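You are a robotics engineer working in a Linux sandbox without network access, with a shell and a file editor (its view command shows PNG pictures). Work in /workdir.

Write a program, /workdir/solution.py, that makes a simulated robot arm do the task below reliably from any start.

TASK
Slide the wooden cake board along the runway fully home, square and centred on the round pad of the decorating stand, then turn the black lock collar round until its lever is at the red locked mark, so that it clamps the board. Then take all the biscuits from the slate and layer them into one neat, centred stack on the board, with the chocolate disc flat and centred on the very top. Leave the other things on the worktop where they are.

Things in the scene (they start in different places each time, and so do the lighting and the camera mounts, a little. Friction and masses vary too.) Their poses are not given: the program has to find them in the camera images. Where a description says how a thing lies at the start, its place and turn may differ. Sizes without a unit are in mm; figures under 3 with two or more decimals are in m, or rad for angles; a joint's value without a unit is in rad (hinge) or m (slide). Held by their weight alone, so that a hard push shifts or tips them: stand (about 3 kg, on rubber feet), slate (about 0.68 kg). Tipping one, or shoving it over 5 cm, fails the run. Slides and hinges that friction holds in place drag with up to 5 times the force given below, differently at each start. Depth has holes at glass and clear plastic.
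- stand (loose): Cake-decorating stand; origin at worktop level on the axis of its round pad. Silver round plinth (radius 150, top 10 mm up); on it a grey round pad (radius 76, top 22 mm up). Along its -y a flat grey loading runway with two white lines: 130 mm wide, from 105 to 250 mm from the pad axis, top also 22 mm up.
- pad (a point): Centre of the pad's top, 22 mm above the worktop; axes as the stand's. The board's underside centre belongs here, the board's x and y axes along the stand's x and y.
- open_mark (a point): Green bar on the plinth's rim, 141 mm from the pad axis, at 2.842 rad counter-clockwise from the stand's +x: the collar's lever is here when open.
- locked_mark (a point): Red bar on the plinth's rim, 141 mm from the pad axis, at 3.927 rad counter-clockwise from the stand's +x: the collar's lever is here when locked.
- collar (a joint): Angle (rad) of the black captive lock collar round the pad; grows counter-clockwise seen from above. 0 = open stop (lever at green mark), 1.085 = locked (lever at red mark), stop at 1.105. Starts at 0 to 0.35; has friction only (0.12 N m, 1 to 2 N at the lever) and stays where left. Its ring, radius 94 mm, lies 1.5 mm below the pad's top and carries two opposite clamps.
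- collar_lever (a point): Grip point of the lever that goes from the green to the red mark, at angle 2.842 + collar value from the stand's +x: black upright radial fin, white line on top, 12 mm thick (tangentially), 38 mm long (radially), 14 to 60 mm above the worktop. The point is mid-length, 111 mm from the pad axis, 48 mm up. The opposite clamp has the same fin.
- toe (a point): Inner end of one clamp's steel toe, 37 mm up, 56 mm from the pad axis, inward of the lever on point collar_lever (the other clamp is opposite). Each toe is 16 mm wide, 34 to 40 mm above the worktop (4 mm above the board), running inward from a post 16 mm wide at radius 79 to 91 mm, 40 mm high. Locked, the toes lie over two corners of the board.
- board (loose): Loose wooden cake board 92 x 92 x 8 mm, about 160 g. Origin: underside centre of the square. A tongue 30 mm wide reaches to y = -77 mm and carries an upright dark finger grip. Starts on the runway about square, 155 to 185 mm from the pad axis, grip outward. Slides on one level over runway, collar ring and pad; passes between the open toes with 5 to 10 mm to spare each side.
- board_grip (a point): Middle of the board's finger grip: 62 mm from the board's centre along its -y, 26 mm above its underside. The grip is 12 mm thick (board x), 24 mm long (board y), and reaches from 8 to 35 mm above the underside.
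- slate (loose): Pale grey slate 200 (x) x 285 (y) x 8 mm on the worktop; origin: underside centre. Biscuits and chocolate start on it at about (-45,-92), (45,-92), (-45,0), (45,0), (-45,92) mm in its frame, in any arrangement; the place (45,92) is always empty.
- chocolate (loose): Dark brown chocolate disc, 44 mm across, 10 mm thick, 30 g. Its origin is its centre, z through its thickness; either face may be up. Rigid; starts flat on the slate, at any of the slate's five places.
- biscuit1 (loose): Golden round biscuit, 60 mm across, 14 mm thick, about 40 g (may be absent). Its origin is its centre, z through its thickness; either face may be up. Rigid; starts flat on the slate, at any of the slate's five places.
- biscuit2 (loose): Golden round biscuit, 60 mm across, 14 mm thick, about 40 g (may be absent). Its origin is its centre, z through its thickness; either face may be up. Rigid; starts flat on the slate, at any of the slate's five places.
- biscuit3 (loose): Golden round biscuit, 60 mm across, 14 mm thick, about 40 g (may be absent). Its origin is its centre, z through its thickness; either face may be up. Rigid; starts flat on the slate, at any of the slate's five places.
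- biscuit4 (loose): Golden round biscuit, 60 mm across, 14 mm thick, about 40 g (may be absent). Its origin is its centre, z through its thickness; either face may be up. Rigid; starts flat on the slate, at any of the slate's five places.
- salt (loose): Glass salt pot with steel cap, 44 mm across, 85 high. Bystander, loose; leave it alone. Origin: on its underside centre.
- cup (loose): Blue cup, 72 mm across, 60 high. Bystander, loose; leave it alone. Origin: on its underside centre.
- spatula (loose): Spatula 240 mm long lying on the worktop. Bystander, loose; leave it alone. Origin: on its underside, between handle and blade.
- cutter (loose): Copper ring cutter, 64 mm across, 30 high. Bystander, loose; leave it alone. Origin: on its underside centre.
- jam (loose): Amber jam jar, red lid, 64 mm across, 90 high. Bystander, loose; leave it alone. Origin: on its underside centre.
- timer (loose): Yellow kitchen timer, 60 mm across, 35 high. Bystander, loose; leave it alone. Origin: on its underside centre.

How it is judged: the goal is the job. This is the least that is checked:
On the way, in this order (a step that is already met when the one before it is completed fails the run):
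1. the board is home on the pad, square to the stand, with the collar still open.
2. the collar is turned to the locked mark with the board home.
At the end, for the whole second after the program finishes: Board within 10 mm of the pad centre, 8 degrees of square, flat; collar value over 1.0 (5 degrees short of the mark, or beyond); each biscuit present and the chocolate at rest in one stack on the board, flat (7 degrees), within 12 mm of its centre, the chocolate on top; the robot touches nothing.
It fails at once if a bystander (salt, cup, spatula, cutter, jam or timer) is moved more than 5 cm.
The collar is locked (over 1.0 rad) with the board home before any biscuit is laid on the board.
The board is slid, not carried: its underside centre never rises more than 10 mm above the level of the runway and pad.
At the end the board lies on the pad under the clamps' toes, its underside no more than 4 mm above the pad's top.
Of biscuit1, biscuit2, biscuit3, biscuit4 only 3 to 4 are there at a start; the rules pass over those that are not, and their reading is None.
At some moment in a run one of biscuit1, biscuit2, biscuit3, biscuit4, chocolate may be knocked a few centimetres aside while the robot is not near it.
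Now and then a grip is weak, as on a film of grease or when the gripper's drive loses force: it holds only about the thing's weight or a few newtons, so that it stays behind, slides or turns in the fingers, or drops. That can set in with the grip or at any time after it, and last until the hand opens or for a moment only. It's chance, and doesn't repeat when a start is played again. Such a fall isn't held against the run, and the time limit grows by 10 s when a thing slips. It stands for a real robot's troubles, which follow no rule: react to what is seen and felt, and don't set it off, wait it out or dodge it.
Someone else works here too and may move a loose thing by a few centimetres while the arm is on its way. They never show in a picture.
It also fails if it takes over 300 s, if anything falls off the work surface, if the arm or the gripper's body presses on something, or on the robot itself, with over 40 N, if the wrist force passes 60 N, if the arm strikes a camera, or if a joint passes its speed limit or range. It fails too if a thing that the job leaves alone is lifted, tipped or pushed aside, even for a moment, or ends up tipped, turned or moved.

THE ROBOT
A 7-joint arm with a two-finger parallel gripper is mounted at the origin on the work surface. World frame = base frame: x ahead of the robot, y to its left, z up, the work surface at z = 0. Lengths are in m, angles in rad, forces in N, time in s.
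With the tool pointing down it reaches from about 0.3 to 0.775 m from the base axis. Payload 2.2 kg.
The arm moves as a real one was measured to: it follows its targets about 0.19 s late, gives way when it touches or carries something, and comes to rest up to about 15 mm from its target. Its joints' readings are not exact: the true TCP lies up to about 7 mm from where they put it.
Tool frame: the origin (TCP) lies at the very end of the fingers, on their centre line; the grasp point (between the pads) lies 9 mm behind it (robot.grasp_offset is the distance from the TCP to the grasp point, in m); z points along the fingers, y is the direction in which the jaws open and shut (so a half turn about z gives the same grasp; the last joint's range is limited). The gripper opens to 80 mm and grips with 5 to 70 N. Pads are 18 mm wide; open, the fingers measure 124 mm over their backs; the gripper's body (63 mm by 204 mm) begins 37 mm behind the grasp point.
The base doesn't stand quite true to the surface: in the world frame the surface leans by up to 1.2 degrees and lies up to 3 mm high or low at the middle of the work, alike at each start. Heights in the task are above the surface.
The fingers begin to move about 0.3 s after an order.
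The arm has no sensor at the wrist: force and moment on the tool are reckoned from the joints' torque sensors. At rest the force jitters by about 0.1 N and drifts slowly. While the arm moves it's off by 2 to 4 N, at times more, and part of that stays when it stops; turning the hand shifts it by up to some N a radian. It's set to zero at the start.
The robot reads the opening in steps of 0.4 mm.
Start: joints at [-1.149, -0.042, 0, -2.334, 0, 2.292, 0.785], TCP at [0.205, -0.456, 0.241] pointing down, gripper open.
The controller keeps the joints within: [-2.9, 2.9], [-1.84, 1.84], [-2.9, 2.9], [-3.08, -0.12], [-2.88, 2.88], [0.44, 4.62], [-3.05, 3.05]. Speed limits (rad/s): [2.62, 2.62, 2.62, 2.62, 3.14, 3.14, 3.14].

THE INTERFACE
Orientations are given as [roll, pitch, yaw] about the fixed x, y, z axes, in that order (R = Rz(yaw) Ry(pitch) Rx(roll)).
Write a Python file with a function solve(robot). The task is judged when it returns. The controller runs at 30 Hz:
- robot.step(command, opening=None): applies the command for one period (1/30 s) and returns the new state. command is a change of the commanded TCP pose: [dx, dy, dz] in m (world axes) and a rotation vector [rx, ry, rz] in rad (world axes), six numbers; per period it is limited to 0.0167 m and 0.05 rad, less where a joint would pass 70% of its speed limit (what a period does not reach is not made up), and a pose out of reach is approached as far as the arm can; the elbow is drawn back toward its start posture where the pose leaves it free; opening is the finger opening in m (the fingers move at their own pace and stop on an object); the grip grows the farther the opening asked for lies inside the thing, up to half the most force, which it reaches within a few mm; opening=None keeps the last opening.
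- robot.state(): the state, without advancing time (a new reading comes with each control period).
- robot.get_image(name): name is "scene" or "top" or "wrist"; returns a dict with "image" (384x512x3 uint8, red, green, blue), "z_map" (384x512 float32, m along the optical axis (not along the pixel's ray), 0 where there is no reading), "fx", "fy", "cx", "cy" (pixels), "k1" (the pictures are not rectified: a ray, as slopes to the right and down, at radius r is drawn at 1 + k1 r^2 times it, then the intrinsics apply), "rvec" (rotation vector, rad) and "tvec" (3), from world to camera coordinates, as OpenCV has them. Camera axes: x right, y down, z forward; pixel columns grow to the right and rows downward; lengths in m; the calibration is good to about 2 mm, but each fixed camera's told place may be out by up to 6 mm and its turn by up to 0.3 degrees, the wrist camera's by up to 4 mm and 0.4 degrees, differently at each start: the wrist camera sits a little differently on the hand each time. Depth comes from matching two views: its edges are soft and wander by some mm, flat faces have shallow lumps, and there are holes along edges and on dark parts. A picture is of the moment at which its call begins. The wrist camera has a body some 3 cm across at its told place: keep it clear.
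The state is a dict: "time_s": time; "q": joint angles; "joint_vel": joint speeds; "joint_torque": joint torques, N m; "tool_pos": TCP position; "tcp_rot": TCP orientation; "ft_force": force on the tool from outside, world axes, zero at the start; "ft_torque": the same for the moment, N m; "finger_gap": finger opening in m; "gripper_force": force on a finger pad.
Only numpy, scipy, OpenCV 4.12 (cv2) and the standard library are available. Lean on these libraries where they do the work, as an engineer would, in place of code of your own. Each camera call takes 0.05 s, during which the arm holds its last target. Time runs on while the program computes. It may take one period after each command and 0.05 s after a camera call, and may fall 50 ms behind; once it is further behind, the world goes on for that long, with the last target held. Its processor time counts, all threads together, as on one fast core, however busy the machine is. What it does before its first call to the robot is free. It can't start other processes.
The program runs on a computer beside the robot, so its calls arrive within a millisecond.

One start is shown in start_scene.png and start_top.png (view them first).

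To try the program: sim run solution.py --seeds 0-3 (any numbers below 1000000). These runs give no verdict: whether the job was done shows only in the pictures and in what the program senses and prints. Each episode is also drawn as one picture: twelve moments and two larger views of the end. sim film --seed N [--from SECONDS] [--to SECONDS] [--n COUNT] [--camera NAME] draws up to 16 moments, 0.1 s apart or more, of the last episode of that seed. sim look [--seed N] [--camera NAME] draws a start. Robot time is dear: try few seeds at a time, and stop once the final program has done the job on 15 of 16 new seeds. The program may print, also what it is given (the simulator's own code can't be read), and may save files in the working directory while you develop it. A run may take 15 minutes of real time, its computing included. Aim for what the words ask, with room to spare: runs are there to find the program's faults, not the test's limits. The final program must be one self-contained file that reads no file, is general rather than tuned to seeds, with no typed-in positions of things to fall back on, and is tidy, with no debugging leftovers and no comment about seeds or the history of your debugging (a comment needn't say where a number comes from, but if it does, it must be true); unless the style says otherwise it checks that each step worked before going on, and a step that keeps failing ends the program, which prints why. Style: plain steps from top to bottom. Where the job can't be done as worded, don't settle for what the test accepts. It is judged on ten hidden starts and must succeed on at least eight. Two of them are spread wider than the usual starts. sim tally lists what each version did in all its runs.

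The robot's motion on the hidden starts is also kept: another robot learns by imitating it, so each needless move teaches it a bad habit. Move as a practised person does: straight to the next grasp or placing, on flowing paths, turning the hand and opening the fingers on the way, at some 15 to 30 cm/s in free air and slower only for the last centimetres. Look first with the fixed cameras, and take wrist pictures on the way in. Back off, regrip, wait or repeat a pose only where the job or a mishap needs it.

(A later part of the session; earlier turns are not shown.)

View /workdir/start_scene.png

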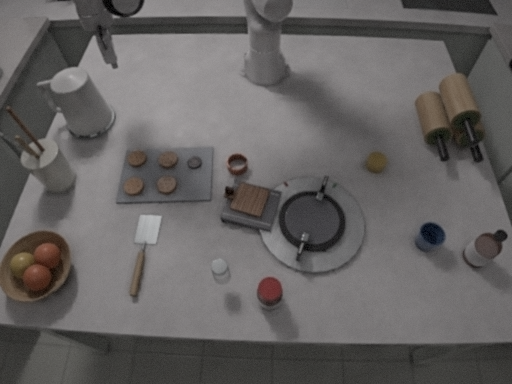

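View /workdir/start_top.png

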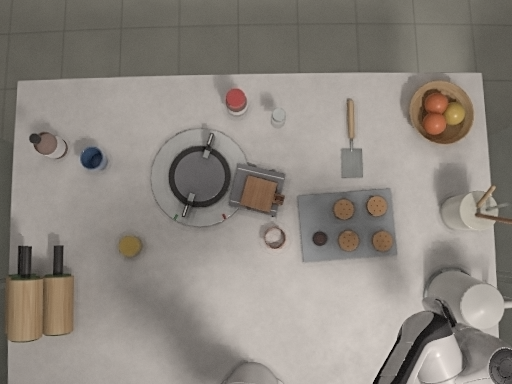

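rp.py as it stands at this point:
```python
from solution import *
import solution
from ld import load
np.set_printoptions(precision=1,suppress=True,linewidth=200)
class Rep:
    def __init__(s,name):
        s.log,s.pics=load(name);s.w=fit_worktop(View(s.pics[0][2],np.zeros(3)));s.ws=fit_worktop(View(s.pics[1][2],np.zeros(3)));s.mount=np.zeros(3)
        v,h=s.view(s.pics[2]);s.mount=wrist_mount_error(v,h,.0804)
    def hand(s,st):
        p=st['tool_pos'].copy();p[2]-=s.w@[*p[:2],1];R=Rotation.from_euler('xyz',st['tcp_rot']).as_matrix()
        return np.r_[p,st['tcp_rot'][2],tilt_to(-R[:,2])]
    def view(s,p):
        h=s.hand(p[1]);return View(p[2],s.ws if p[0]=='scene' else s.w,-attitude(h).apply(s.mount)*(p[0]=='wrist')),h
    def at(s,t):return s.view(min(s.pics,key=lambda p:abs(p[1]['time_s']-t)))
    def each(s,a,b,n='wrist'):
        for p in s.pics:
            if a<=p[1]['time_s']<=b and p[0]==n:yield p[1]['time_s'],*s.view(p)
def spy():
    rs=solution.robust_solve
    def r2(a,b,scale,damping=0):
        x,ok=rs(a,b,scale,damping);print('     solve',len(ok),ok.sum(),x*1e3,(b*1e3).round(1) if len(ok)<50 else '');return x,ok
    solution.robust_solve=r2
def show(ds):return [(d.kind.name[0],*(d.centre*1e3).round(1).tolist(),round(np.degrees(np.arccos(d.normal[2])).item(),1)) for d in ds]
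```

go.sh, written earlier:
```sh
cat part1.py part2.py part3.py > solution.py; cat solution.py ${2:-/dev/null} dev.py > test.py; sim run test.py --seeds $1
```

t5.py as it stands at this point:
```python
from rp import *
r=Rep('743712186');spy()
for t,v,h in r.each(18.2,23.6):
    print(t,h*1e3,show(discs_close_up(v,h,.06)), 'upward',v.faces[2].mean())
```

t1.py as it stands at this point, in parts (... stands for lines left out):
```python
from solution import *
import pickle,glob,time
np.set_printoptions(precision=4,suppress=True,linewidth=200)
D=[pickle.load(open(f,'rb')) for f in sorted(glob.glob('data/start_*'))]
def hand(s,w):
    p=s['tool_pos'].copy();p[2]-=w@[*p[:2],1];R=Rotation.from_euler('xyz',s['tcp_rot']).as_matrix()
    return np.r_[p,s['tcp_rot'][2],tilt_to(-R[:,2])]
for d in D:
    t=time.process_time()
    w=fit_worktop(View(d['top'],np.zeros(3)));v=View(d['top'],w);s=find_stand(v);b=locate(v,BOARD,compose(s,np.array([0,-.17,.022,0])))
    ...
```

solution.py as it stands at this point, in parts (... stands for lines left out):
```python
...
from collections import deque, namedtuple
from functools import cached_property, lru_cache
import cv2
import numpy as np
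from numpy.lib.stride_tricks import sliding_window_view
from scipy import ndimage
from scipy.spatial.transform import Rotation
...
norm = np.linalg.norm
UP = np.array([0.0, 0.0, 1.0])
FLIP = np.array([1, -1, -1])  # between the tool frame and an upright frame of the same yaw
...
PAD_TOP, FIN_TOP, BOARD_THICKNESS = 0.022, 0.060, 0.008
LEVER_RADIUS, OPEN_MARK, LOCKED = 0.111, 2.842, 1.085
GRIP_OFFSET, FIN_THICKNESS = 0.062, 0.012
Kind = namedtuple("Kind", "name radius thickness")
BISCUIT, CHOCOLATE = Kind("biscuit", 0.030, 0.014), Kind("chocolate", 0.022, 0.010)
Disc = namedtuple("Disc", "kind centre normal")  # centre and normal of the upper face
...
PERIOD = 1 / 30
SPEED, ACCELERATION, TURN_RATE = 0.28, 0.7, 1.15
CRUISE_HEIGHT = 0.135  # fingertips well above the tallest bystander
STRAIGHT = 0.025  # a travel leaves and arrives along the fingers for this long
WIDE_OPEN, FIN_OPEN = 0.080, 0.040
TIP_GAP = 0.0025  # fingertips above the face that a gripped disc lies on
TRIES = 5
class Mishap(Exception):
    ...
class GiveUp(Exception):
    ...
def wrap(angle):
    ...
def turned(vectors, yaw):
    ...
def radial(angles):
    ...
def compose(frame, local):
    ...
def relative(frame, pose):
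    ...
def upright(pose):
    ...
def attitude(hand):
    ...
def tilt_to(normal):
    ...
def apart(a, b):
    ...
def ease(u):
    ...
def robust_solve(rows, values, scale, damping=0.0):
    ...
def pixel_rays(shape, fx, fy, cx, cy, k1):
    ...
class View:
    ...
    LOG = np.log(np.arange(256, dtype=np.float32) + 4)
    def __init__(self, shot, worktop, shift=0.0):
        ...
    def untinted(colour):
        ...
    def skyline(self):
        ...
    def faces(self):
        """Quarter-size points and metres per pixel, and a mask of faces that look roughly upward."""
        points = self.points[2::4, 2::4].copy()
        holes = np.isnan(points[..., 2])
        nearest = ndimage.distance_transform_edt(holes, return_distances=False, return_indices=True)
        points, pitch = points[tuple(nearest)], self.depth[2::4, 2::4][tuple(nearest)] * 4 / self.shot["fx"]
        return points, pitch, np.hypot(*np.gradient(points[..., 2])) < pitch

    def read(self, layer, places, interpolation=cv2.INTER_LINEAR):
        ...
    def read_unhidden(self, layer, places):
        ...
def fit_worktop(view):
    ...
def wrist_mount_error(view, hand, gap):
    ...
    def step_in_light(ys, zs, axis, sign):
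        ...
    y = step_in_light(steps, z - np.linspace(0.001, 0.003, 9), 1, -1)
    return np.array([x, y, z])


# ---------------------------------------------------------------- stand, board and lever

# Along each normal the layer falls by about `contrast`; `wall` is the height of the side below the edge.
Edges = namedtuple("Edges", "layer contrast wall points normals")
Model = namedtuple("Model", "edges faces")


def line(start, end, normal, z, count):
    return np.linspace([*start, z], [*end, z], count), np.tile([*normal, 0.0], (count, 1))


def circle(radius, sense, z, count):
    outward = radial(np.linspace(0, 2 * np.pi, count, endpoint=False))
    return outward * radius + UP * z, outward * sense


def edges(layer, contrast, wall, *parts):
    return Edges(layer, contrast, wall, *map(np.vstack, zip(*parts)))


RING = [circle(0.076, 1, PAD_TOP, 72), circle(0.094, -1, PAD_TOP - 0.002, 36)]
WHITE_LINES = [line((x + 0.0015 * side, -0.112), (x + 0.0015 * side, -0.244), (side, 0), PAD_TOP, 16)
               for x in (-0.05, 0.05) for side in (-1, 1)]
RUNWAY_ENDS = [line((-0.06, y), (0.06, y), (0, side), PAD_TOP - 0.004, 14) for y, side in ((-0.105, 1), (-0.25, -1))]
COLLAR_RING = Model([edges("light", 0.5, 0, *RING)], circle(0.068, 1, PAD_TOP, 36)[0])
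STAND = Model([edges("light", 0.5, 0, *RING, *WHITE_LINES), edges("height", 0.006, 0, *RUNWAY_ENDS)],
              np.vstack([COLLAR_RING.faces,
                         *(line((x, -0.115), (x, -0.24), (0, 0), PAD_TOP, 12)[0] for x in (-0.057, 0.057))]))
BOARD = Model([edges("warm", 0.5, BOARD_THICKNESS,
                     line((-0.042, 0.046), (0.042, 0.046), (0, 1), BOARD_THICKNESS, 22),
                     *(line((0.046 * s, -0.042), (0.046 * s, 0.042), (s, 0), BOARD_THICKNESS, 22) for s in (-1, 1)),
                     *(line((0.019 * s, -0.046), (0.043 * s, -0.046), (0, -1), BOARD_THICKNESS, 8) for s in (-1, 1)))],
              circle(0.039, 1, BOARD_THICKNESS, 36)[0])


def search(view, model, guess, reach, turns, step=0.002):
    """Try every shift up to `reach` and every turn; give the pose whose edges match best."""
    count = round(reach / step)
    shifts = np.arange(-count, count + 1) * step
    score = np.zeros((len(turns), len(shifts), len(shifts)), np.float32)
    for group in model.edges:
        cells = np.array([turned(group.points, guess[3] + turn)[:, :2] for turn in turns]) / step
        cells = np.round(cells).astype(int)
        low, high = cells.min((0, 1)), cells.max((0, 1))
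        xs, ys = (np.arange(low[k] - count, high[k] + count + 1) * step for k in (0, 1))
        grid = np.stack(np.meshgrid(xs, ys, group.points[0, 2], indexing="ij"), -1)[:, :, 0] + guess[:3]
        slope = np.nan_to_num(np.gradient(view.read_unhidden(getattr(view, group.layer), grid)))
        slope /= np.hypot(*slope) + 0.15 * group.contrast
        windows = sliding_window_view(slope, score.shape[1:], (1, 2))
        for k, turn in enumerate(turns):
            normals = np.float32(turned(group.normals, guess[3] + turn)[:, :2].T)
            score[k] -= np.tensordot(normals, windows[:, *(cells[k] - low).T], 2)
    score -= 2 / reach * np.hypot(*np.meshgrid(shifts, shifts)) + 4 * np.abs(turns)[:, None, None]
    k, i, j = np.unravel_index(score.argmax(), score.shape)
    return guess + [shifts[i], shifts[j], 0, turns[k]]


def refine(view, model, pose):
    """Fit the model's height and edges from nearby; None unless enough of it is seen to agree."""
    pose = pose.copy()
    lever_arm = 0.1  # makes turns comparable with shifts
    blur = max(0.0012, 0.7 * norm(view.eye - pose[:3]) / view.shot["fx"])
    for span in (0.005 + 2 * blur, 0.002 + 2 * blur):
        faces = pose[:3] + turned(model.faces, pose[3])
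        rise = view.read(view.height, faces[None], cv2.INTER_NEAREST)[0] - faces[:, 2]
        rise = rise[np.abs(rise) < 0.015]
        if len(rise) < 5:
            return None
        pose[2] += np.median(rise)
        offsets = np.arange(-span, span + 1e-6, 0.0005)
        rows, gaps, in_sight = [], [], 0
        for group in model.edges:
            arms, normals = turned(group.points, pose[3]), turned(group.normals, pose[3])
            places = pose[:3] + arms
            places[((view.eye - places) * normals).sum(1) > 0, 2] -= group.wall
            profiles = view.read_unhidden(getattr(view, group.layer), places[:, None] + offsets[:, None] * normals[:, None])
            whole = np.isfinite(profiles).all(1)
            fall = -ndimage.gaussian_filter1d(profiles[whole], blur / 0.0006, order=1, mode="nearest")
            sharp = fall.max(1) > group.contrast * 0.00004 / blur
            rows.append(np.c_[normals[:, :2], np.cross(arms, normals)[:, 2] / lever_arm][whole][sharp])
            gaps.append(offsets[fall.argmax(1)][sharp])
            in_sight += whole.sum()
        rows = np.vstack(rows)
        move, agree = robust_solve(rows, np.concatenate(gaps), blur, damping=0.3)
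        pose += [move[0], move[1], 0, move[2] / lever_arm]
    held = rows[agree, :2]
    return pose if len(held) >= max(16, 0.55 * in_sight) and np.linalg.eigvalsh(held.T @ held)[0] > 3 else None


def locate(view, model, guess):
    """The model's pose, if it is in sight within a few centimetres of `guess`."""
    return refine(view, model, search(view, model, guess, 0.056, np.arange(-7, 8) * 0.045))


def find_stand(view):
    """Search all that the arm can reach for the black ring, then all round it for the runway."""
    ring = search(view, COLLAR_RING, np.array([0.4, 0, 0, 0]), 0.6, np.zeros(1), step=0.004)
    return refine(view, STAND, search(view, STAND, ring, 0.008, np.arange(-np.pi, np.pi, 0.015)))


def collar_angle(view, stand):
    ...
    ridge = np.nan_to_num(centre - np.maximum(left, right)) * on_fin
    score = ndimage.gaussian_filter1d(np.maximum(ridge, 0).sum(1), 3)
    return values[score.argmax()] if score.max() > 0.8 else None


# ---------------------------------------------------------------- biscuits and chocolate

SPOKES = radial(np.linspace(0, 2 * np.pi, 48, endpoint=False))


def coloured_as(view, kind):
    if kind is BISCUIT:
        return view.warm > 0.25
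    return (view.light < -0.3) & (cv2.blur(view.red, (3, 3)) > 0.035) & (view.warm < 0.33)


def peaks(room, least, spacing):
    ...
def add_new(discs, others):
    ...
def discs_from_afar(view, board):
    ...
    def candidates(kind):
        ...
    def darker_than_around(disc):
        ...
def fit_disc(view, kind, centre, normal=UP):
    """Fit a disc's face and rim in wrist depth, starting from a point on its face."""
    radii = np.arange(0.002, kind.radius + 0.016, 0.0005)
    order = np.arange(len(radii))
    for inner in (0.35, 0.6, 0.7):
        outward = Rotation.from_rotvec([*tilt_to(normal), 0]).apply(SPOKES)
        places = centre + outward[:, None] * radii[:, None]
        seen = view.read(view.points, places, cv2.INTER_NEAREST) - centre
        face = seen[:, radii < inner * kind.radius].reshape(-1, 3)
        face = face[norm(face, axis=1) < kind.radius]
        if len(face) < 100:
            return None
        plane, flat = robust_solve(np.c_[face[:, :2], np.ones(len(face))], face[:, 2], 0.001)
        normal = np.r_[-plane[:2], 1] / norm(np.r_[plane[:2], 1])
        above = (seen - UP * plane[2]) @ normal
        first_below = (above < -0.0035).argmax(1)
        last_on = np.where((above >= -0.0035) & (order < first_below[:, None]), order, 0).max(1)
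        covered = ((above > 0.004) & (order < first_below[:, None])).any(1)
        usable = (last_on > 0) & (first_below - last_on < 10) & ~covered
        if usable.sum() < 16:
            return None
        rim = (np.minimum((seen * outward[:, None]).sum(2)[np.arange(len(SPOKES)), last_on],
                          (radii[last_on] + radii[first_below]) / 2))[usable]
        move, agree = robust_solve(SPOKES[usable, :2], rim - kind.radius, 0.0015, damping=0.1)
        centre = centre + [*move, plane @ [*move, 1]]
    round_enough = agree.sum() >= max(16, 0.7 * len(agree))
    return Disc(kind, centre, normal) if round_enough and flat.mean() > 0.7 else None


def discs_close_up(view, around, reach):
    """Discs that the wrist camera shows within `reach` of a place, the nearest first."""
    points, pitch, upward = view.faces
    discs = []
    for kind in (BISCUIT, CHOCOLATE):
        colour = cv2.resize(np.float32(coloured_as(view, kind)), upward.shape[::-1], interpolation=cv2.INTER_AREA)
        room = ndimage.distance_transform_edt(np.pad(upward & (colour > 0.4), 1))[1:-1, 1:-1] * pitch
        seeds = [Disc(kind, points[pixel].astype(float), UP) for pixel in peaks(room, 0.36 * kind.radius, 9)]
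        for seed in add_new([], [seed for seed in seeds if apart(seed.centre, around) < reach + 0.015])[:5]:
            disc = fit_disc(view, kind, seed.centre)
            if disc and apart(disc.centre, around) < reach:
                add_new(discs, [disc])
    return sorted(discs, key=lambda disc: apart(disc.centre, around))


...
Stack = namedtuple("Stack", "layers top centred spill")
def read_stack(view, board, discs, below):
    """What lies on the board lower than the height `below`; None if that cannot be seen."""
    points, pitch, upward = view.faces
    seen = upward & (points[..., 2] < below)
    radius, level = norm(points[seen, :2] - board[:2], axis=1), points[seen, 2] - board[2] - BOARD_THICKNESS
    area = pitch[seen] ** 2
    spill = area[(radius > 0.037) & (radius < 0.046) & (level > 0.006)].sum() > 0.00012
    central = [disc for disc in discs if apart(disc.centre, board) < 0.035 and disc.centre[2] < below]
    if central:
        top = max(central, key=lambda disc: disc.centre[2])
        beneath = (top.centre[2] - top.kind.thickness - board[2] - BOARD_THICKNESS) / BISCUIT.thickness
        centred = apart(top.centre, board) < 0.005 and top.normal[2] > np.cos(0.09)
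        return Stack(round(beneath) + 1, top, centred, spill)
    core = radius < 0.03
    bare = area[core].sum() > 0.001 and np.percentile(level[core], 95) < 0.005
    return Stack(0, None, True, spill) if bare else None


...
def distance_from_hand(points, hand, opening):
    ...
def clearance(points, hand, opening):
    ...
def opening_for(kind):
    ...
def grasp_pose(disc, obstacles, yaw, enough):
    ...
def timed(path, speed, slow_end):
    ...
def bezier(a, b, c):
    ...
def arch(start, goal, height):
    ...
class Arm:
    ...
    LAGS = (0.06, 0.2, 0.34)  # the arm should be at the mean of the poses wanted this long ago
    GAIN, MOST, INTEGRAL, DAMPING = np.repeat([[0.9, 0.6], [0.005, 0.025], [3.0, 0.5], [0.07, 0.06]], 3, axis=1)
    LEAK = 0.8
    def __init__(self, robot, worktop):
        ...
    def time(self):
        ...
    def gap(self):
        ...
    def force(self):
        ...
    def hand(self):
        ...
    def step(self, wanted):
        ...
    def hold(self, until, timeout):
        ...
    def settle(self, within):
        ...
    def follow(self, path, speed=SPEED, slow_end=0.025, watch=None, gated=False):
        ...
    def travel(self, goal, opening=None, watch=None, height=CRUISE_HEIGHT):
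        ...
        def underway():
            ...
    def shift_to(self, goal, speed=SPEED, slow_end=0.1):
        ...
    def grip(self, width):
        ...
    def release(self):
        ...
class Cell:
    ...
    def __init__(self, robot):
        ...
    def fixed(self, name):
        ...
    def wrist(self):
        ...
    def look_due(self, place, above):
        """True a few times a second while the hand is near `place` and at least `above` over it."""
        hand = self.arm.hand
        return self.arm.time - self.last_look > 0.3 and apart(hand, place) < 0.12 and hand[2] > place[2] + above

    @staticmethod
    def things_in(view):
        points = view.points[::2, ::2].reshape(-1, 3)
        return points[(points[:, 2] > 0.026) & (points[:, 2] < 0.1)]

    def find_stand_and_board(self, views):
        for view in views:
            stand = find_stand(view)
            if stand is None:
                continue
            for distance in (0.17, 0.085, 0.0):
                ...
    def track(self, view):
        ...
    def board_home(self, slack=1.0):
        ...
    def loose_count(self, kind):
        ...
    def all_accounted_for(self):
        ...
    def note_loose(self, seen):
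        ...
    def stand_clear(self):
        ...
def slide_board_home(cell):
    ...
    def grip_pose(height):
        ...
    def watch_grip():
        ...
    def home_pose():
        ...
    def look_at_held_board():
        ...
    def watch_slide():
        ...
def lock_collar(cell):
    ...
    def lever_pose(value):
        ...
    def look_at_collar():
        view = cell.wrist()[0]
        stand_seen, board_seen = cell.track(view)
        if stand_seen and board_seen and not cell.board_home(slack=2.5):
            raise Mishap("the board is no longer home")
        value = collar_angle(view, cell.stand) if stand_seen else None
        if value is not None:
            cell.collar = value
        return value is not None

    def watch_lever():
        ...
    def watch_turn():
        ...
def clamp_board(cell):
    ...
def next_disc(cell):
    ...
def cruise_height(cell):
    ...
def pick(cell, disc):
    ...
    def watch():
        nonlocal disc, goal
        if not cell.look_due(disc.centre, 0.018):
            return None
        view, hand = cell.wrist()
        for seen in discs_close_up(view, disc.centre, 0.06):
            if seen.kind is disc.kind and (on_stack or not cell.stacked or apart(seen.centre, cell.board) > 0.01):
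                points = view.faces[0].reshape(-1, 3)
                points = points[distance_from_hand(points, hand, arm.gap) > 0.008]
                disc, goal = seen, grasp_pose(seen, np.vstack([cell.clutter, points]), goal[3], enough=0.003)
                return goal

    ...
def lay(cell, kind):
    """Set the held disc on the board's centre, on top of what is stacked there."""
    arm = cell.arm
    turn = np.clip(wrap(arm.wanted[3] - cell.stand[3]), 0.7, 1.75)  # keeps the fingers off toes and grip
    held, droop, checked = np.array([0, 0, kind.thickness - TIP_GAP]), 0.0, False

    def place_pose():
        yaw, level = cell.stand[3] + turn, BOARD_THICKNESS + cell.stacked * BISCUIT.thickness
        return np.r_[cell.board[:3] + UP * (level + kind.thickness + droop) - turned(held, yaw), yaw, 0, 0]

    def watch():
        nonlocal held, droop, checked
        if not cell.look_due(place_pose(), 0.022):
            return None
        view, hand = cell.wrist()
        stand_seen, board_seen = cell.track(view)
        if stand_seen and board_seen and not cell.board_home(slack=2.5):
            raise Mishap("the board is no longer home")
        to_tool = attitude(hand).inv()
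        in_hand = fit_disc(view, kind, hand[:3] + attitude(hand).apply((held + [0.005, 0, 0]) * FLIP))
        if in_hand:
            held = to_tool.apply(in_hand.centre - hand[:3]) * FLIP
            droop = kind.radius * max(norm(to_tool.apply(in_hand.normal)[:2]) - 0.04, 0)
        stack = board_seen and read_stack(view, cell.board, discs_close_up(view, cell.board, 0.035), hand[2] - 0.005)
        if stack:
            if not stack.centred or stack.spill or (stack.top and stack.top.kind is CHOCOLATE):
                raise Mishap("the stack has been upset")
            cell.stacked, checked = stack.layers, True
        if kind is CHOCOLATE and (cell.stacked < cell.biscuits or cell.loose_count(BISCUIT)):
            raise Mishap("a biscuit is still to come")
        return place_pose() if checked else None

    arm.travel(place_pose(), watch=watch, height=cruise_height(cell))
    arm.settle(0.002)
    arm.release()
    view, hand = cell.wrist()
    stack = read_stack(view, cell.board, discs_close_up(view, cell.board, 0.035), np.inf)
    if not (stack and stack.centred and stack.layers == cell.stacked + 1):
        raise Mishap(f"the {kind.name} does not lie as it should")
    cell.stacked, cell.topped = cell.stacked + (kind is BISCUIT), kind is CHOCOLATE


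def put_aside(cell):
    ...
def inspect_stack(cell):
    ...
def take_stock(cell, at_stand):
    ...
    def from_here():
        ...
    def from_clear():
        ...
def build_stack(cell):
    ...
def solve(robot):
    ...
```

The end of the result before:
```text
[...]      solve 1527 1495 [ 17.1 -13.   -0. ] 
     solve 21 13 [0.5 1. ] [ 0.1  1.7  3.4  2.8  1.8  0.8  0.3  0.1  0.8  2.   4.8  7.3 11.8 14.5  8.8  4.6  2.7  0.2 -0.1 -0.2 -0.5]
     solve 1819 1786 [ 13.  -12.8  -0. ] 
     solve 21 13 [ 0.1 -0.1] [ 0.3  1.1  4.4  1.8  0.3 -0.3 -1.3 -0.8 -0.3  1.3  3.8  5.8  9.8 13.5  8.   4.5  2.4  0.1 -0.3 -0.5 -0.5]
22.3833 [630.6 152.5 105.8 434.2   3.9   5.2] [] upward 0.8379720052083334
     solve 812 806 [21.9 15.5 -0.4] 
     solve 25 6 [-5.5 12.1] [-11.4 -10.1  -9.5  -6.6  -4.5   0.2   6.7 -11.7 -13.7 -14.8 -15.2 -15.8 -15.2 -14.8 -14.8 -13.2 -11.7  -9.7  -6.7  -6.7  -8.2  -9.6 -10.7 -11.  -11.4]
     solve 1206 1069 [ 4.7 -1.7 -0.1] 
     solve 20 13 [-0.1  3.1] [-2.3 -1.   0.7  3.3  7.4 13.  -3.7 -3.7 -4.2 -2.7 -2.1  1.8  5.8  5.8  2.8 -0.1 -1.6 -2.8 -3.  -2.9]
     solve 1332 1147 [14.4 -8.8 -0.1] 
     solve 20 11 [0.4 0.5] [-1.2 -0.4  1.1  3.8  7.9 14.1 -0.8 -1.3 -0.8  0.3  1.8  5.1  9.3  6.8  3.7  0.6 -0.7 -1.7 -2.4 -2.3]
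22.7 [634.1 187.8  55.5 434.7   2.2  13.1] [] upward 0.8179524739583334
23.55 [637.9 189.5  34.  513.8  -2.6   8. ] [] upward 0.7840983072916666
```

```bash
cd /workdir; cat > t5.py <<'E'
from rp import *
r=Rep('743712186');o=[]
for t in(18.3,22.4,22.7,23.55):
    v,h=r.at(t);g=lambda a:cv2.resize(np.uint8(a)*255,(512,384),interpolation=0)
    o.append(np.vstack([g(v.faces[2]),np.uint8(np.clip(v.warm*300+60,0,255))]))
    print(v.warm[330:360,120:200].mean(), np.nanstd(np.diff(v.height[330:360,120:200]))*1e3/1.41)
cv2.imwrite('pics/w.png',np.hstack(o))
E
python3 t5.py
```

View /workdir/pics/w.png

```text
-0.0013971917 0.5755731
0.44993326 0.50559944
0.43555796 0.49665156
0.4604326 0.5042052
```

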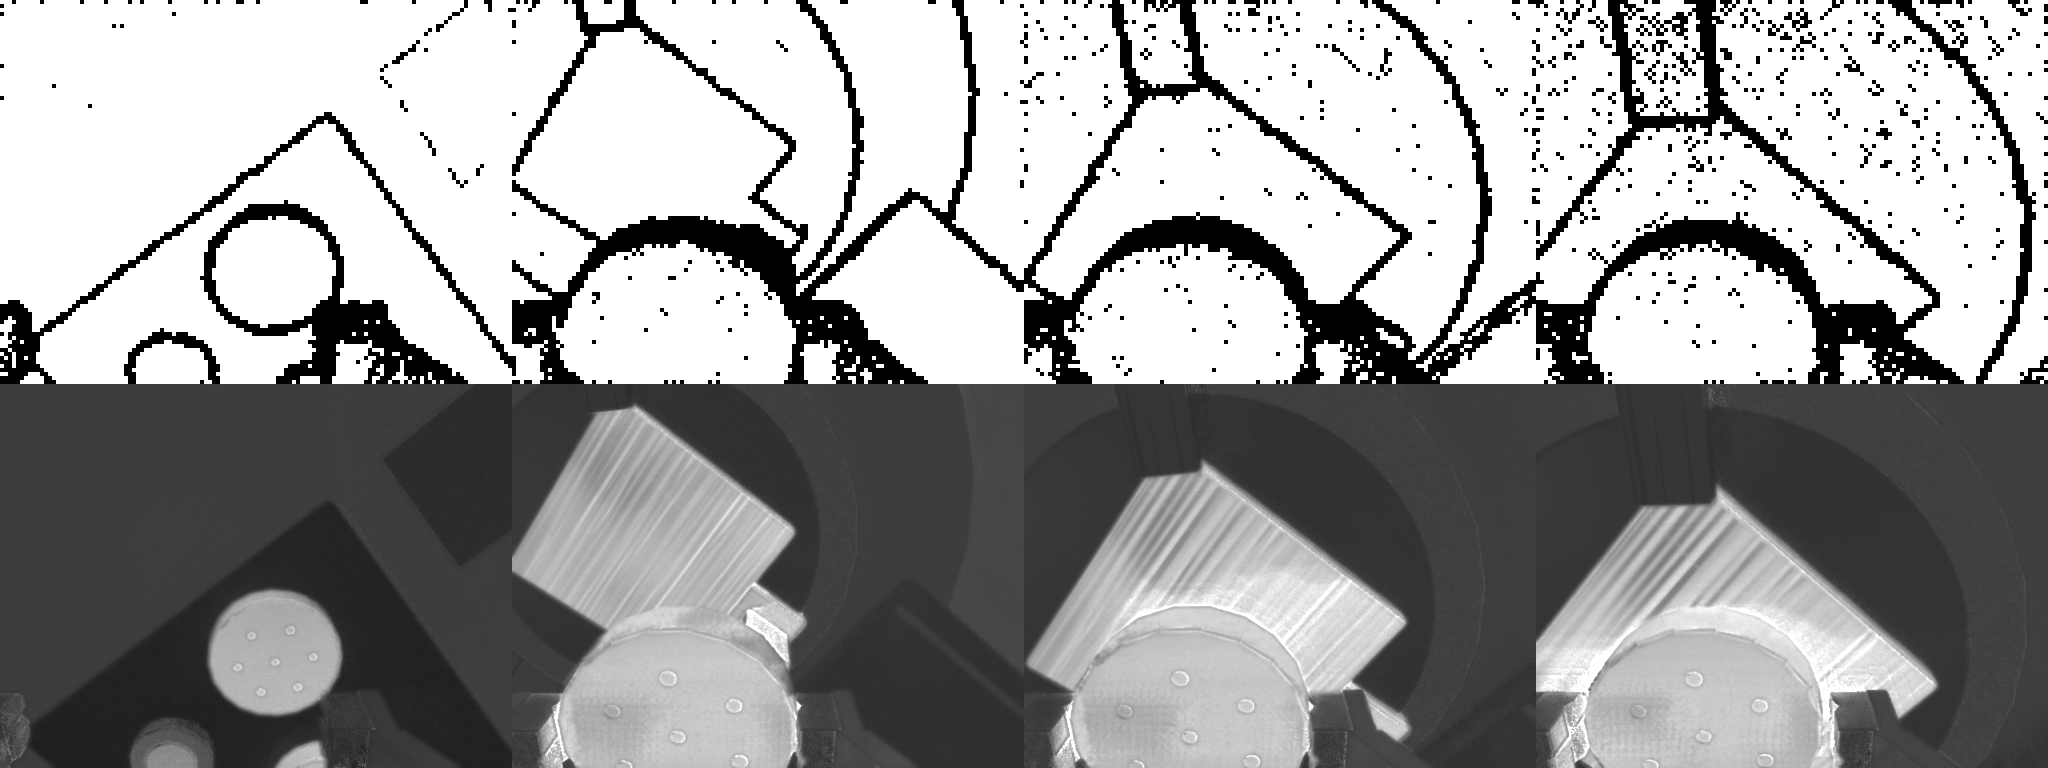

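```bash
cd /workdir; python3 - <<'E'
s=open('part1.py').read()
def rep(a,b):
    global s
    assert a in s,a
    s=s.replace(a,b)
rep("np.hypot(*np.gradient(points[..., 2])) < pitch","np.hypot(*np.gradient(cv2.blur(points[..., 2], (3, 3)))) < 0.95 * pitch")
rep('''Model = namedtuple("Model", "edges faces")''','''Model = namedtuple("Model", "edges faces wooden")''')
rep('''circle(0.068, 1, PAD_TOP, 36)[0])
STAND = Model([edges("light", 0.5, 0, *RING, *WHITE_LINES), edges("height", 0.006, 0, *RUNWAY_ENDS)],''','''circle(0.068, 1, PAD_TOP, 60)[0], False)
STAND = Model([*COLLAR_RING.edges, edges("light", 0.5, 0, *WHITE_LINES), edges("height", 0.006, 0, *RUNWAY_ENDS)],''')
rep("for x in (-0.057, 0.057))]))","for x in (-0.057, 0.057))]), False)")
rep("BOARD_THICKNESS, 36)[0])","BOARD_THICKNESS, 36)[0], True)")
a=s.index('def refine');b=s.index('def find_stand')
s=s[:a]+'''def edge_gaps(view, group, pose, span, blur):
    """Per edge point in sight: how it moves with x, y and yaw, and how far off the picture's edge is (or NaN)."""
    offsets = np.arange(-span, span, 0.0005)
    arms, normals = turned(group.points, pose[3]), turned(group.normals, pose[3])
    places = pose[:3] + arms
    places[((view.eye - places) * normals).sum(1) > 0, 2] -= group.wall
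    profiles = view.read_unhidden(getattr(view, group.layer), places[:, None] + offsets[:, None] * normals[:, None])
    in_sight = np.isfinite(profiles).all(1)
    fall = -ndimage.gaussian_filter1d(profiles[in_sight], blur / 0.0006, order=1, mode="nearest")
    gaps = np.where(fall.max(1) > group.contrast * 0.00004 / blur, offsets[fall.argmax(1)], np.nan)
    return np.c_[normals[:, :2], np.cross(arms, normals)[:, 2] / YAW_ARM][in_sight], gaps


def refine(view, model, pose, former_yaw):
    """Fit the model's height and edges from nearby; None unless enough of it is seen to agree."""
    pose = pose.copy()
    blur = max(0.0012, 0.7 * norm(view.eye - pose[:3]) / view.shot["fx"])
    groups = model.edges
    for span in (0.005, 0.003, 0.002):
        faces = pose[:3] + turned(model.faces, pose[3])[None]
        rise = view.read(view.height, faces, cv2.INTER_NEAREST) - faces[..., 2]
        rise = rise[(np.abs(rise) < 0.015) & ((view.read(view.warm, faces) > 0.12) == model.wooden)]
        if len(rise) < 4 or not groups:
            return None
        pose[2] += np.median(rise)
        rows, gaps = zip(*(edge_gaps(view, group, pose, span + 2 * blur, blur) for group in groups))
        owner = np.repeat(np.arange(len(groups)), [len(part) for part in gaps])
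        rows, gaps = np.vstack(rows), np.concatenate(gaps)
        agree = np.isfinite(gaps)
        move, agree[agree.copy()] = robust_solve(rows[agree], gaps[agree], blur, damping=0.3)
        pose += [move[0], move[1], 0, move[2] / YAW_ARM]
        groups = [group for k, group in enumerate(groups) if agree[owner == k].sum() >= max(6, 0.4 * (owner == k).sum())]
    support = rows[agree].T @ rows[agree]
    if agree.sum() < max(16, 0.55 * len(agree)) or np.linalg.eigvalsh(support[:2, :2])[0] < 3:
        return None
    if support[2, 2] < 1 or all(group.layer == "height" or group in COLLAR_RING.edges for group in groups):
        pose[3] = former_yaw  # the ring alone says nothing of the stand's yaw
    return pose


def locate(view, model, guess):
    """The model's pose, if it is in sight within a few centimetres of `guess`."""
    return refine(view, model, search(view, model, guess, 0.056, np.arange(-7, 8) * 0.045), guess[3])


'''+s[b:]
rep("if support[2, 2] < 1 or all(group.layer == \"height\" or group in COLLAR_RING.edges for group in groups):","if not any(group.fixes_yaw for group in groups):")
rep('"layer contrast wall points normals"','"layer contrast wall fixes_yaw points normals"')
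rep('''def edges(layer, contrast, wall, *parts):
    return Edges(layer, contrast, wall, *map(np.vstack, zip(*parts)))''','''def edges(layer, contrast, parts, wall=0.0, fixes_yaw=False):
    return Edges(layer, contrast, wall, fixes_yaw, *map(np.vstack, zip(*parts)))''')
a=s.index('COLLAR_RING = ');b=s.index('def search')
s=s[:a]+'''RUNWAY_MARGINS = [line((x, -0.115), (x, -0.24), (0, 0), PAD_TOP, 12)[0] for x in (-0.057, 0.057)]
BOARD_SIDES = [line((-0.042, 0.046), (0.042, 0.046), (0, 1), BOARD_THICKNESS, 22),
               *(line((0.046 * s, -0.042), (0.046 * s, 0.042), (s, 0), BOARD_THICKNESS, 22) for s in (-1, 1)),
               *(line((0.019 * s, -0.046), (0.043 * s, -0.046), (0, -1), BOARD_THICKNESS, 8) for s in (-1, 1))]
COLLAR_RING = Model([edges("light", 0.5, RING)], circle(0.068, 1, PAD_TOP, 60)[0], wooden=False)
STAND = Model([*COLLAR_RING.edges, edges("light", 0.5, WHITE_LINES, fixes_yaw=True), edges("height", 0.006, RUNWAY_ENDS)],
              np.vstack([COLLAR_RING.faces, *RUNWAY_MARGINS]), wooden=False)
BOARD = Model([edges("warm", 0.5, BOARD_SIDES, wall=BOARD_THICKNESS, fixes_yaw=True)],
              circle(0.039, 1, BOARD_THICKNESS, 36)[0], wooden=True)
YAW_ARM = 0.1  # makes turns comparable with shifts


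'''+s[b:]
rep('''    return refine(view, STAND, search(view, STAND, ring, 0.008, np.arange(-np.pi, np.pi, 0.015)))''','''    stand = search(view, STAND, ring, 0.008, np.arange(-np.pi, np.pi, 0.015))
    return refine(view, STAND, stand, stand[3])''')
rep("rim - kind.radius, 0.0015","rim + ROUNDING - kind.radius, 0.0015")
rep("SPOKES = radial(np.linspace(0, 2 * np.pi, 48, endpoint=False))\n","SPOKES = radial(np.linspace(0, 2 * np.pi, 48, endpoint=False))\nROUNDING = 0.0008  # depth draws a rim this far inside\n")
rep("0.7 * len(agree))\n    return Disc","0.75 * len(agree))\n    return Disc")
rep("def discs_close_up(view, around, reach):","def discs_close_up(view, board, around, reach):")
rep('''    points, pitch, upward = view.faces
    discs = []
''','''    points, pitch, upward = view.faces
    on_board = turned(points - board[:3], -board[3]) - UP * BOARD_THICKNESS
    upward = upward & ~(np.abs(on_board) < [0.047, 0.047, 0.004]).all(2)
    discs = []
''')
open('part1.py','w').write(s)
s=open('part3.py').read()
s=s.replace("discs_close_up(view, ","discs_close_up(view, cell.board, ")
open('part3.py','w').write(s)
E
cat part1.py part2.py part3.py > solution.py
cat > t5.py <<'E'
from rp import *
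r=Rep('743712186');v,h=r.at(0);s=find_stand(v);b=locate(v,BOARD,compose(s,np.array([0,-.17,.022,0])))
for t,v,h in r.each(1,24):
    s2=locate(v,STAND,s);s=s if s2 is None else s2
    b2=locate(v,BOARD,b);b=b if b2 is None else b2
    if b2 is None and t<7:b=compose(h,np.array([.062,0,-.018,-np.pi/2]))
    print('%.1f'%t,s2 is not None,b2 is not None,s*1e3,relative(s,b)*1e3,collar_angle(v,s),show(discs_close_up(v,b,h,.1)))
E
python3 t5.py; sed -i 's/discs_close_up(v,/discs_close_up(v,b,/' t1.py; python3 t1.py | cut -c1-150 | grep -v '^  '
```

```text
2.8 False False [ 639.8  194.2   -0.6 -273.6] [ -36.3 -270.8  145.8 -266.6] None []
3.1 True False [ 637.3  188.3   -0.8 -265.3] [ -18.4 -192.8  108.9  -43.7] None []
3.4 True False [ 637.3  187.7   -0.7 -267. ] [  -2.4 -160.9   47.   -11.5] None []
4.4 False False [ 637.3  187.7   -0.7 -267. ] [   0.6 -159.6   20.6  -21.7] None []
4.9 False True [ 637.3  187.7   -0.7 -267. ] [  -0.4 -137.2   23.5  -19.5] None []
5.3 False True [ 637.3  187.7   -0.7 -267. ] [  0.7 -86.5  23.4  -6.7] None []
5.8 True True [ 639.   192.2    0.1 -264.7] [ -0.5 -37.2  22.7  -0.7] None []
6.6 True True [ 638.8  191.8    0.3 -264.7] [-1.2  4.4 21.9 -2.2] None []
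7.5 True True [ 639.1  191.8    0.2 -264.7] [  -0.4    0.4   21.5 -317.3] None []
8.4 True True [ 638.7  191.4    0.  -264.7] [  0.6   0.2  22.7 -13.3] None []
9.7 True True [ 639.4  189.1   -0.8 -269.5] [ 0.4 -0.6 21.8 46.8] 0.02400000000000016 []
10.2 True True [ 640.1  189.8    0.3 -267.6] [ 0.2 -0.9 21.5 43.6] 0.018000000000000155 []
10.6 True True [ 640.2  190.1    0.4 -265.4] [ 0.1 -0.9 21.5 42.2] 0.021000000000000157 []
10.9 True True [ 640.3  190.3    0.4 -269.4] [ 0.1 -0.6 22.2 44.6] 0.030000000000000165 []
11.2 True True [ 640.4  190.9    0.4 -270.3] [ 0.2 -1.  21.9 47.6] 0.030000000000000165 []
11.5 True True [ 640.4  191.4    0.6 -270.3] [ 0.3 -1.3 22.2 46.6] 0.030000000000000165 []
11.8 True True [ 640.2  192.1    1.  -270.3] [-0.1 -1.6 21.9 46.7] 0.03300000000000017 []
15.2 True True [ 639.1  192.2   -0.3 -268.3] [ 0.3 -1.2 22.2 46. ] 1.107000000000001 []
16.4 True True [ 639.7  191.    -0.1 -267.2] [ 0.1 -1.7 21.4 47. ] 1.1100000000000012 []
18.0 False False [ 639.7  191.    -0.1 -267.2] [ 0.1 -1.7 21.4 47. ] None []
18.3 False False [ 639.7  191.    -0.1 -267.2] [ 0.1 -1.7 21.4 47. ] None [('b', 603.8, -300.4, 23.1, 0.9), ('c', 524.9, -310.7, 19.6, 0.6)]
22.1 True True [ 639.1  189.5    0.8 -267. ] [-0.6 -0.6 20.  50. ] 1.1250000000000013 [('b', 626.4, 72.5, 142.5, 0.9)]
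22.4 True True [ 639.4  190.2    0.5 -265.7] [ 0.1 -1.8 21.5 47.5] None [('b', 632.4, 152.7, 116.6, 0.8)]
22.7 True True [ 639.1  191.     1.1 -265.7] [-0.1 -1.2 21.4 47. ] None [('b', 635.9, 187.8, 66.3, 0.9)]
23.6 True True [ 638.8  191.     0.8 -265.7] [-0.1 -0.9 22.1 40.3] None [('b', 639.4, 189.4, 44.3, 0.9)]
[ 0.5781  0.2524 -0.0007 -0.0401] [-0.01   -0.1716  0.0214 -0.0652] 0.26400000000000035 0.328
[ 0.5098  0.2807 -0.001  -0.2115] [ 0.0007 -0.1762  0.0214 -0.0982] None 0.333
[ 0.5375  0.3403 -0.0009  0.1299] [-0.0025 -0.1715  0.0227 -0.0247] 0.1890000000000003 0.319
[ 0.6396  0.1943  0.0006 -0.2738] [ 0.0004 -0.1627  0.0193 -0.011 ] 0.02400000000000016 0.318
[ 0.6384  0.1687 -0.0007 -0.2008] [-0.0098 -0.1604  0.0223 -0.0426] 0.1770000000000003 0.305
[ 0.6128  0.1495  0.0007 -0.1474] [-0.0019 -0.1721  0.0221  0.0538] 0.3270000000000004 0.317
[ 0.5777  0.1667  0.     -0.1248] [ 0.0133 -0.1656  0.021  -0.053 ] 0.23400000000000035 0.602
[ 0.486   0.2583 -0.0009  0.0652] [ 0.0083 -0.1593  0.0218 -0.0466] 0.10500000000000023 0.322
[ 0.6398  0.1943 -0.0011 -0.2737] [ 0.5955  0.0368  0.0223 -0.2863] 0.02400000000000016
mov None None False [('c', 521.9, -313.8, 19.7)] [15. 64. 19. 29.]
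mov [ 0.6366  0.184  -0.0012 -0.2704] None None [('c', 524.9, -314.3, 21.2), ('b', 604.3, -304.4, 25.0)] [ 2. 78. 32. 32.]
mov [ 0.6383  0.1828 -0.0005 -0.2695] [ 0.5954  0.026   0.0207 -0.2961] None [('b', 605.6, -305.8, 26.7)] [12. 66. 45. 17.]
a [ 0.6395  0.1835 -0.0002 -0.2698] [ 0.5966  0.0264  0.0217 -0.2967] None [] [14. 67. 45.  3.]
b [ 0.6382  0.1839 -0.0006 -0.268 ] [ 0.596   0.0288  0.0214 -0.2943] None [] [ 3. 79. 35. 12.]
c [ 0.6379  0.1854 -0.0002 -0.2669] [ 0.5961  0.0308  0.0215 -0.295 ] None [] [14. 64. 33. 15.]
mov [ 0.6388  0.1881  0.0007 -0.264 ] [ 0.5965  0.0307  0.0222 -0.2898] None [] [14. 78. 33.  3.]
d [ 0.6397  0.1882  0.0001 -0.2639] None 0.021000000000000157 [] [ 3. 79. 35. 12.]
e [ 0.6391  0.1887  0.0008 -0.269 ] [ 0.5961  0.0302  0.0235 -0.2976] 0.027000000000000163 [] [14. 66. 45.  3.]
f [ 0.639   0.1875  0.0009 -0.2692] [ 0.5953  0.0294  0.0237 -0.3003] 0.021000000000000157 [] [ 3. 79. 33. 15.]
mov [ 0.6382  0.1883  0.0005 -0.2689] [ 0.5955  0.0301  0.0227 -0.2905] None [] [14. 79. 34. 15.]
mov [ 0.6329  0.1889 -0.0005 -0.2525] [ 0.5941  0.0309  0.0211 -0.2937] None [] [15. 67. 46. 15.]
mov None None False [('c', 525.1, -310.6, 19.8)] [ 3. 76. 32. 17.]
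g None None False [('c', 524.3, -310.5, 19.3)] [14. 51. 34. 27.]
h None None False [] [ 2. 64. 31. 15.]
[0.5373 0.3399 0.0009 0.1298] [0.5572 0.1699 0.0222 0.1084] 0.1830000000000003
mov None None False [('b', 391.6, -188.4, 29.4), ('b', 483.0, -177.7, 29.3), ('b', 367.2, -277.7, 31.1), ('c', 471.9, -274.6, 27.5)] [15. 64. 32. 35.]
mov None None False [('b', 484.2, -178.5, 31.7), ('c', 474.0, -276.1, 29.7)] [15. 77. 20. 31.]
mov [0.5444 0.322  0.0049 0.1289] [0.5627 0.1511 0.0267 0.1017] None [] [15. 78. 33. 31.]
a [0.5453 0.3222 0.0055 0.1289] [0.5638 0.1511 0.0271 0.1015] None [] [15. 81. 47. 16.]
b [0.5435 0.3223 0.0051 0.1325] [0.5623 0.1532 0.0268 0.1072] None [] [14. 79. 34. 31.]
c None [0.5616 0.1555 0.0269 0.1053] False [] [15. 67. 46. 19.]
mov [0.5429 0.3272 0.0058 0.1342] [0.5619 0.1548 0.0272 0.1079] None [] [14. 78. 33. 17.]
d [0.5448 0.3277 0.0048 0.1298] None None [] [15. 78. 19. 15.]
e [0.5462 0.3309 0.0059 0.1208] [0.5639 0.1579 0.0288 0.1022] 0.20100000000000032 [] [15. 79. 35. 16.]
f [0.5458 0.3291 0.0057 0.1221] [0.563  0.1571 0.0298 0.1102] 0.1950000000000003 [] [ 2. 79. 33. 17.]
mov [0.5443 0.3295 0.0052 0.1259] [0.5621 0.1573 0.0279 0.1088] None [] [ 2. 80. 33. 15.]
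mov None None False [] [ 4. 62. 31. 15.]
mov None None False [('b', 483.3, -175.9, 28.6), ('b', 392.0, -186.2, 28.5)] [ 3. 63. 31. 31.]
g None None False [('b', 482.2, -176.6, 27.9), ('b', 391.0, -187.2, 28.0), ('c', 472.0, -273.3, 26.2), ('b', 366.5, -277.3, 29.6)] [ 2. 63. 31. 46.]
h None None False [('b', 482.7, -174.9, 27.8), ('b', 391.5, -185.7, 27.8)] [ 2. 64. 32. 31.]
```

```bash
cd /workdir; python3 - <<'E'
s=open('part1.py').read()
s=s.replace("np.tensordot(normals, windows[:, *(cells[k] - low).T], 2)",'np.einsum("an,anij->ij", normals, windows[:, *(cells[k] - low).T])')
open('part1.py','w').write(s)
s=open('part3.py').read()
s=s.replace("""        if stand_seen and board_seen and not cell.board_home(slack=2.5):
            raise Mishap("the board is no longer home")
        to_tool""","""        if stand_seen and board_seen and apart(hand, cell.board) < 0.07 and not cell.board_home(slack=2.5):
            raise Mishap("the board is no longer home")
        to_tool""")
s=s.replace("last_look > 0.3 and","last_look > 0.27 and")
open('part3.py','w').write(s)
E
cat part1.py part2.py part3.py > solution.py
cat > t6.py <<'E'
from rp import *
import pickle,glob
g=ndimage.gaussian_filter1d
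def g2(a,s,**k):
    r=g(a,s,**k)
    if not k:print('   ',r[::20].round(1),r.max())
    return r
ndimage.gaussian_filter1d=g2
for f in sorted(glob.glob('data/start_*')):
    d=pickle.load(open(f,'rb'));w=fit_worktop(View(d['top'],np.zeros(3)));v=View(d['top'],w);s=find_stand(v);print(collar_angle(v,s))
    w=fit_worktop(View(d['scene'],np.zeros(3)));v=View(d['scene'],w);s2=find_stand(v);print('scene',s2 is not None and ((s2-s)*1e3,collar_angle(v,s2),locate(v,BOARD,compose(s,np.array([0,-.17,.022,0])))))
E
OPENBLAS_NUM_THREADS=1 python3 t6.py; sed -i 's/_TMAX=24/_TMAX=60/' verbose.py;  bash go.sh 0 verbose.py
```

```text
    [0. 0. 0. 0. 0. 0. 0. 1. 0. 0. 0. 0. 0. 0. 0. 0. 0. 0. 0. 0. 0. 0. 0. 0.] 1.1212167
0.26400000000000035
    [0.  0.  0.  0.  0.  0.  0.  2.9 0.  0.  0.  0.  0.  0.  0.  0.  0.  0.  0.  0.  0.  0.  0.  0. ] 2.9255056
scene (array([  1. ,   2.4,   1. , -11.5]), np.float64(0.27300000000000035), array([ 0.6,  0.1,  0. , -0.1]))
    [0.  0.  0.  0.  0.  0.  0.  0.  0.1 0.  0.  0.  0.  0.  0.  0.  0.  0.  0.  0.  0.  0.  0.  0. ] 0.22806124
None
    [0.  0.  0.  0.  0.  0.  0.  0.  2.7 0.  0.  0.  0.  0.  0.  0.  0.  0.  0.  0.  0.  0.  0.  0. ] 3.0709486
scene (array([-8.8,  5. ,  1.4, -5.1]), np.float64(0.3210000000000004), array([ 0.5,  0.1,  0. , -0.4]))
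    [0. 0. 0. 0. 0. 0. 1. 0. 0. 0. 0. 0. 0. 0. 0. 0. 0. 0. 0. 0. 0. 0. 0. 0.] 2.6517677
0.1890000000000003
    [0.  0.  0.  0.  0.  0.  0.4 0.  0.  0.  0.  0.  0.  0.  0.  0.  0.  0.  0.  0.  0.  0.  0.  0. ] 0.47340834
scene (array([  4.6,  -8.9,   1.5, -16.5]), None, array([0.6, 0.2, 0. , 0.1]))
    [0.  0.  0.  2.3 0.  0.  0.  0.  0.  0.  0.  0.  0.  0.  0.  0.  0.  0.  0.  0.  0.  0.  0.  0. ] 2.4919133
0.02400000000000016
    [0.  0.  0.  1.7 0.  0.  0.  0.  0.  0.  0.  0.  0.  0.  0.  0.  0.  0.  0.  0.  0.  0.  0.  0. ] 2.0083773
scene (array([-8.6, -0.8, -0.5,  2. ]), np.float64(0.021000000000000157), array([ 0.6,  0. ,  0. , -0.3]))
    [0.  0.  0.  0.  0.  0.5 0.1 0.  0.  0.  0.  0.  0.  0.  0.  0.  0.  0.  0.  0.  0.  0.  0.  0. ] 3.322201
0.1770000000000003
    [0.  0.  0.  0.  0.  0.1 0.2 0.  0.  0.  0.  0.  0.  0.  0.  0.  0.  0.  0.  0.  0.  0.  0.  0. ] 2.0261667
scene (array([-1.3,  0.8,  0.9, -0.8]), np.float64(0.1800000000000003), None)
    [0.  0.  0.  0.  0.  0.  0.  0.  2.6 0.  0.  0.  0.  0.  0.  0.  0.  0.  0.  0.  0.  0.  0.  0. ] 2.5690372
0.3270000000000004
    [0.  0.  0.  0.  0.  0.  0.  0.  1.9 0.  0.  0.  0.  0.  0.  0.  0.  0.  0.  0.  0.  0.  0.  0. ] 1.9429581
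scene (array([ 0.7, -1.8, -1.4,  5.8]), np.float64(0.3300000000000004), array([ 0.6, -0. ,  0. , -0.1]))
    [0.  0.  0.  0.  0.  0.  0.6 0.1 0.  0.  0.  0.  0.  0.  0.  0.  0.  0.  0.  0.  0.  0.  0.  0. ] 2.486067
0.23400000000000035
    [0.  0.  0.  0.  0.  0.  0.1 0.2 0.  0.  0.  0.  0.  0.  0.  0.  0.  0.  0.  0.  0.  0.  0.  0. ] 1.8179721
scene (array([  5. ,   3.2,  -0.1, -16.8]), np.float64(0.24300000000000035), array([ 0.6,  0. ,  0. , -0.2]))
    [0.  0.  0.  0.  1.2 0.  0.  0.  0.  0.  0.  0.  0.  0.  0.  0.  0.  0.  0.  0.  0.  0.  0.  0. ] 2.4371586
0.10500000000000023
    [0.  0.  0.  0.  0.4 0.1 0.  0.  0.  0.  0.  0.  0.  0.  0.  0.  0.  0.  0.  0.  0.  0.  0.  0. ] 2.7387123
scene (array([ -1.2,   4.7,   1.6, -11.8]), np.float64(0.11700000000000024), array([0.5, 0.1, 0. , 0. ]))
seed 0: ran (54.99 s, 0.24 s of it while the program computed)
  peaks (forces smoothed over 0.04 s; joint_speed as a share of its limit): {'wrist_N': 9.82, 'joint_speed': 0.51}
  printed:
      2.8 (False, False) hand [ 508.  -100.2  158.5 1080.5] stand [ 639.8  194.2   -0.6 -273.6] board/stand [   0.1 -163.1   21.6   -8.5] collar None
      3.1 (True, True) hand [ 552.9  -48.5  123.3 1268.1] stand [ 637.1  188.3   -1.1 -265.1] board/stand [   0.2 -162.1   21.6  -24.5] collar None
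      3.4 (True, True) hand [ 575.   -26.9   66.5 1292.5] stand [ 637.2  187.9   -0.7 -265.3] board/stand [   0.6 -159.8   21.9  -26.5] collar None
      4.4 (False, True) hand [ 578.6  -26.1   38.3 1279.4] stand [ 637.2  187.9   -0.7 -265.3] board/stand [   0.3 -158.6   21.9  -20.5] collar None
      4.9 (False, True) hand [ 584.3    4.7   39.8 1294.3] stand [ 637.2  187.9   -0.7 -265.3] board/stand [  -2.9 -133.6   23.3   -5.3] collar None
      5.3 (False, True) hand [ 599.2   51.4   39.3 1306.8] stand [ 637.2  187.9   -0.7 -265.3] board/stand [ -1.2 -84.3  23.    2.5] collar None
      5.8 (True, True) hand [ 612.9  102.3   39.  1312.6] stand [ 638.9  192.     0.3 -264.1] board/stand [ -2.1 -35.2  22.4  10.6] collar None
      6.4 (True, True) hand [ 621.9  129.6   38.9 1308.2] stand [ 638.8  191.7    0.2 -264.1] board/stand [-0.9 -0.7 21.7  7.3] collar None
      7.6 (True, True) hand [610.4 156.1 108.4 936.6] stand [ 639.8  190.3   -0.1 -266.6] board/stand [-0.1 -1.  21.7  7.8] collar 0.018000000000000155
      7.9 (True, True) hand [599.3 167.6 111.2 617.5] stand [ 640.   190.5    0.3 -266.2] board/stand [-0.1 -1.  21.7  8. ] collar 0.018000000000000155
      8.1 (True, True) hand [584.4 190.2 113.9 285.9] stand [ 640.2  190.5    0.3 -270. ] board/stand [-0.1 -0.8 22.  11.2] collar 0.03300000000000017
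      8.4 (True, True) hand [573.3 204.8 112.9 -43.2] stand [ 640.2  190.9    0.2 -270. ] board/stand [ 0.  -1.1 22.2 15. ] collar 0.027000000000000163
      8.7 (True, True) hand [ 557.3  227.5  107.3 -354.2] stand [ 640.4  191.4    0.5 -270. ] board/stand [-0.2 -1.3 21.9 10.6] collar 0.030000000000000165
      9.0 (True, True) hand [ 540.3  248.3   76.5 -521.3] stand [ 640.2  192.2    0.5 -270. ] board/stand [-0.5 -1.9 22.5  9.9] collar 0.03300000000000017
      12.3 (True, True) hand [542.1 138.3  43.4 511.3] stand [ 639.   192.8    0.1 -267.4] board/stand [-0.1 -1.2 22.1 30.2] collar 1.0800000000000012
      19.0 (True, True) hand [625.3  86.6 129.8 911.9] stand [ 639.1  189.6   -0.  -266.7] board/stand [-0.  -1.8 20.5 10.3] collar None
      19.3 (True, True) hand [630.3 155.6 103.6 910.6] stand [ 639.7  190.3   -0.3 -265.5] board/stand [ 0.4 -1.5 21.7 11.1] collar None
      19.5 (True, True) hand [634.  187.3  57.8 911.7] stand [ 639.6  190.1   -0.  -265.5] board/stand [-0.2 -0.6 22.5  0.9] collar None
      27.6 (True, True) hand [621.7  87.  126.8 409.8] stand [ 639.1  189.8    0.3 -266.5] board/stand [-0.9 -0.8 21.1 15.2] collar 1.095000000000001
      27.9 (True, True) hand [633.  160.3 106.3 436.3] stand [ 640.1  190.6    0.4 -268.9] board/stand [-1.  -2.3 21.2 13.9] collar None
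      28.2 (True, True) hand [634.5 188.   67.  435.8] stand [ 639.3  190.2    0.6 -268.9] board/stand [-0.5 -0.9 22.1 12. ] collar None
    35.0 s: stacking: it does not keep still
      43.3 (True, True) hand [616.1  85.8 125.  359.4] stand [ 639.3  189.9   -0.  -266.5] board/stand [-1.  -0.6 21.1 15.9] collar 1.095000000000001
      43.5 (True, True) hand [630.1 159.8 112.8 436.5] stand [ 640.   190.2   -0.  -267.7] board/stand [-0.8 -2.1 21.9 15.6] collar None
      43.8 (True, True) hand [635.  187.4  78.9 442. ] stand [ 639.6  189.9    0.3 -265.5] board/stand [-0.6 -0.8 21.8  9.5] collar None
      51.2 (True, True) hand [ 611.7   87.8  132.4 1495.6] stand [ 639.2  189.6   -0.3 -264.9] board/stand [-0.8 -1.8 20.8 16.8] collar 1.083000000000001
      51.5 (True, True) hand [ 629.1  160.1  122.7 1488.2] stand [ 639.9  189.6   -0.1 -264.9] board/stand [-0.3 -0.9 21.3  0.2] collar 1.0770000000000013
      51.8 (True, True) hand [ 635.4  187.7   92.2 1486.7] stand [ 640.2  189.5   -0.1 -264.9] board/stand [-0.3 -1.1 22.1 -3.6] collar 1.0800000000000012
    53.3 s: stacking: the hand is stopped short
      53.4 (True, True) hand [ 642.9  189.1  159.2 1479.1] stand [ 640.2  188.3    0.  -270. ] board/stand [ 0.  -0.8 21.4  6.2] collar 1.083000000000001
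      53.5 (True, True) hand [ 639.3  188.2  157.7 1479.8] stand [ 640.5  188.3    0.3 -270.2] board/stand [-0.1 -0.7 21.4  6.5] collar 1.0800000000000012
    Done: board clamped, 3 biscuits stacked, chocolate on top.
    data/run_906460538.pkl t=53.5
seed 0 drawn, picture: /workdir/pics/film_18_0.png
1 run
```

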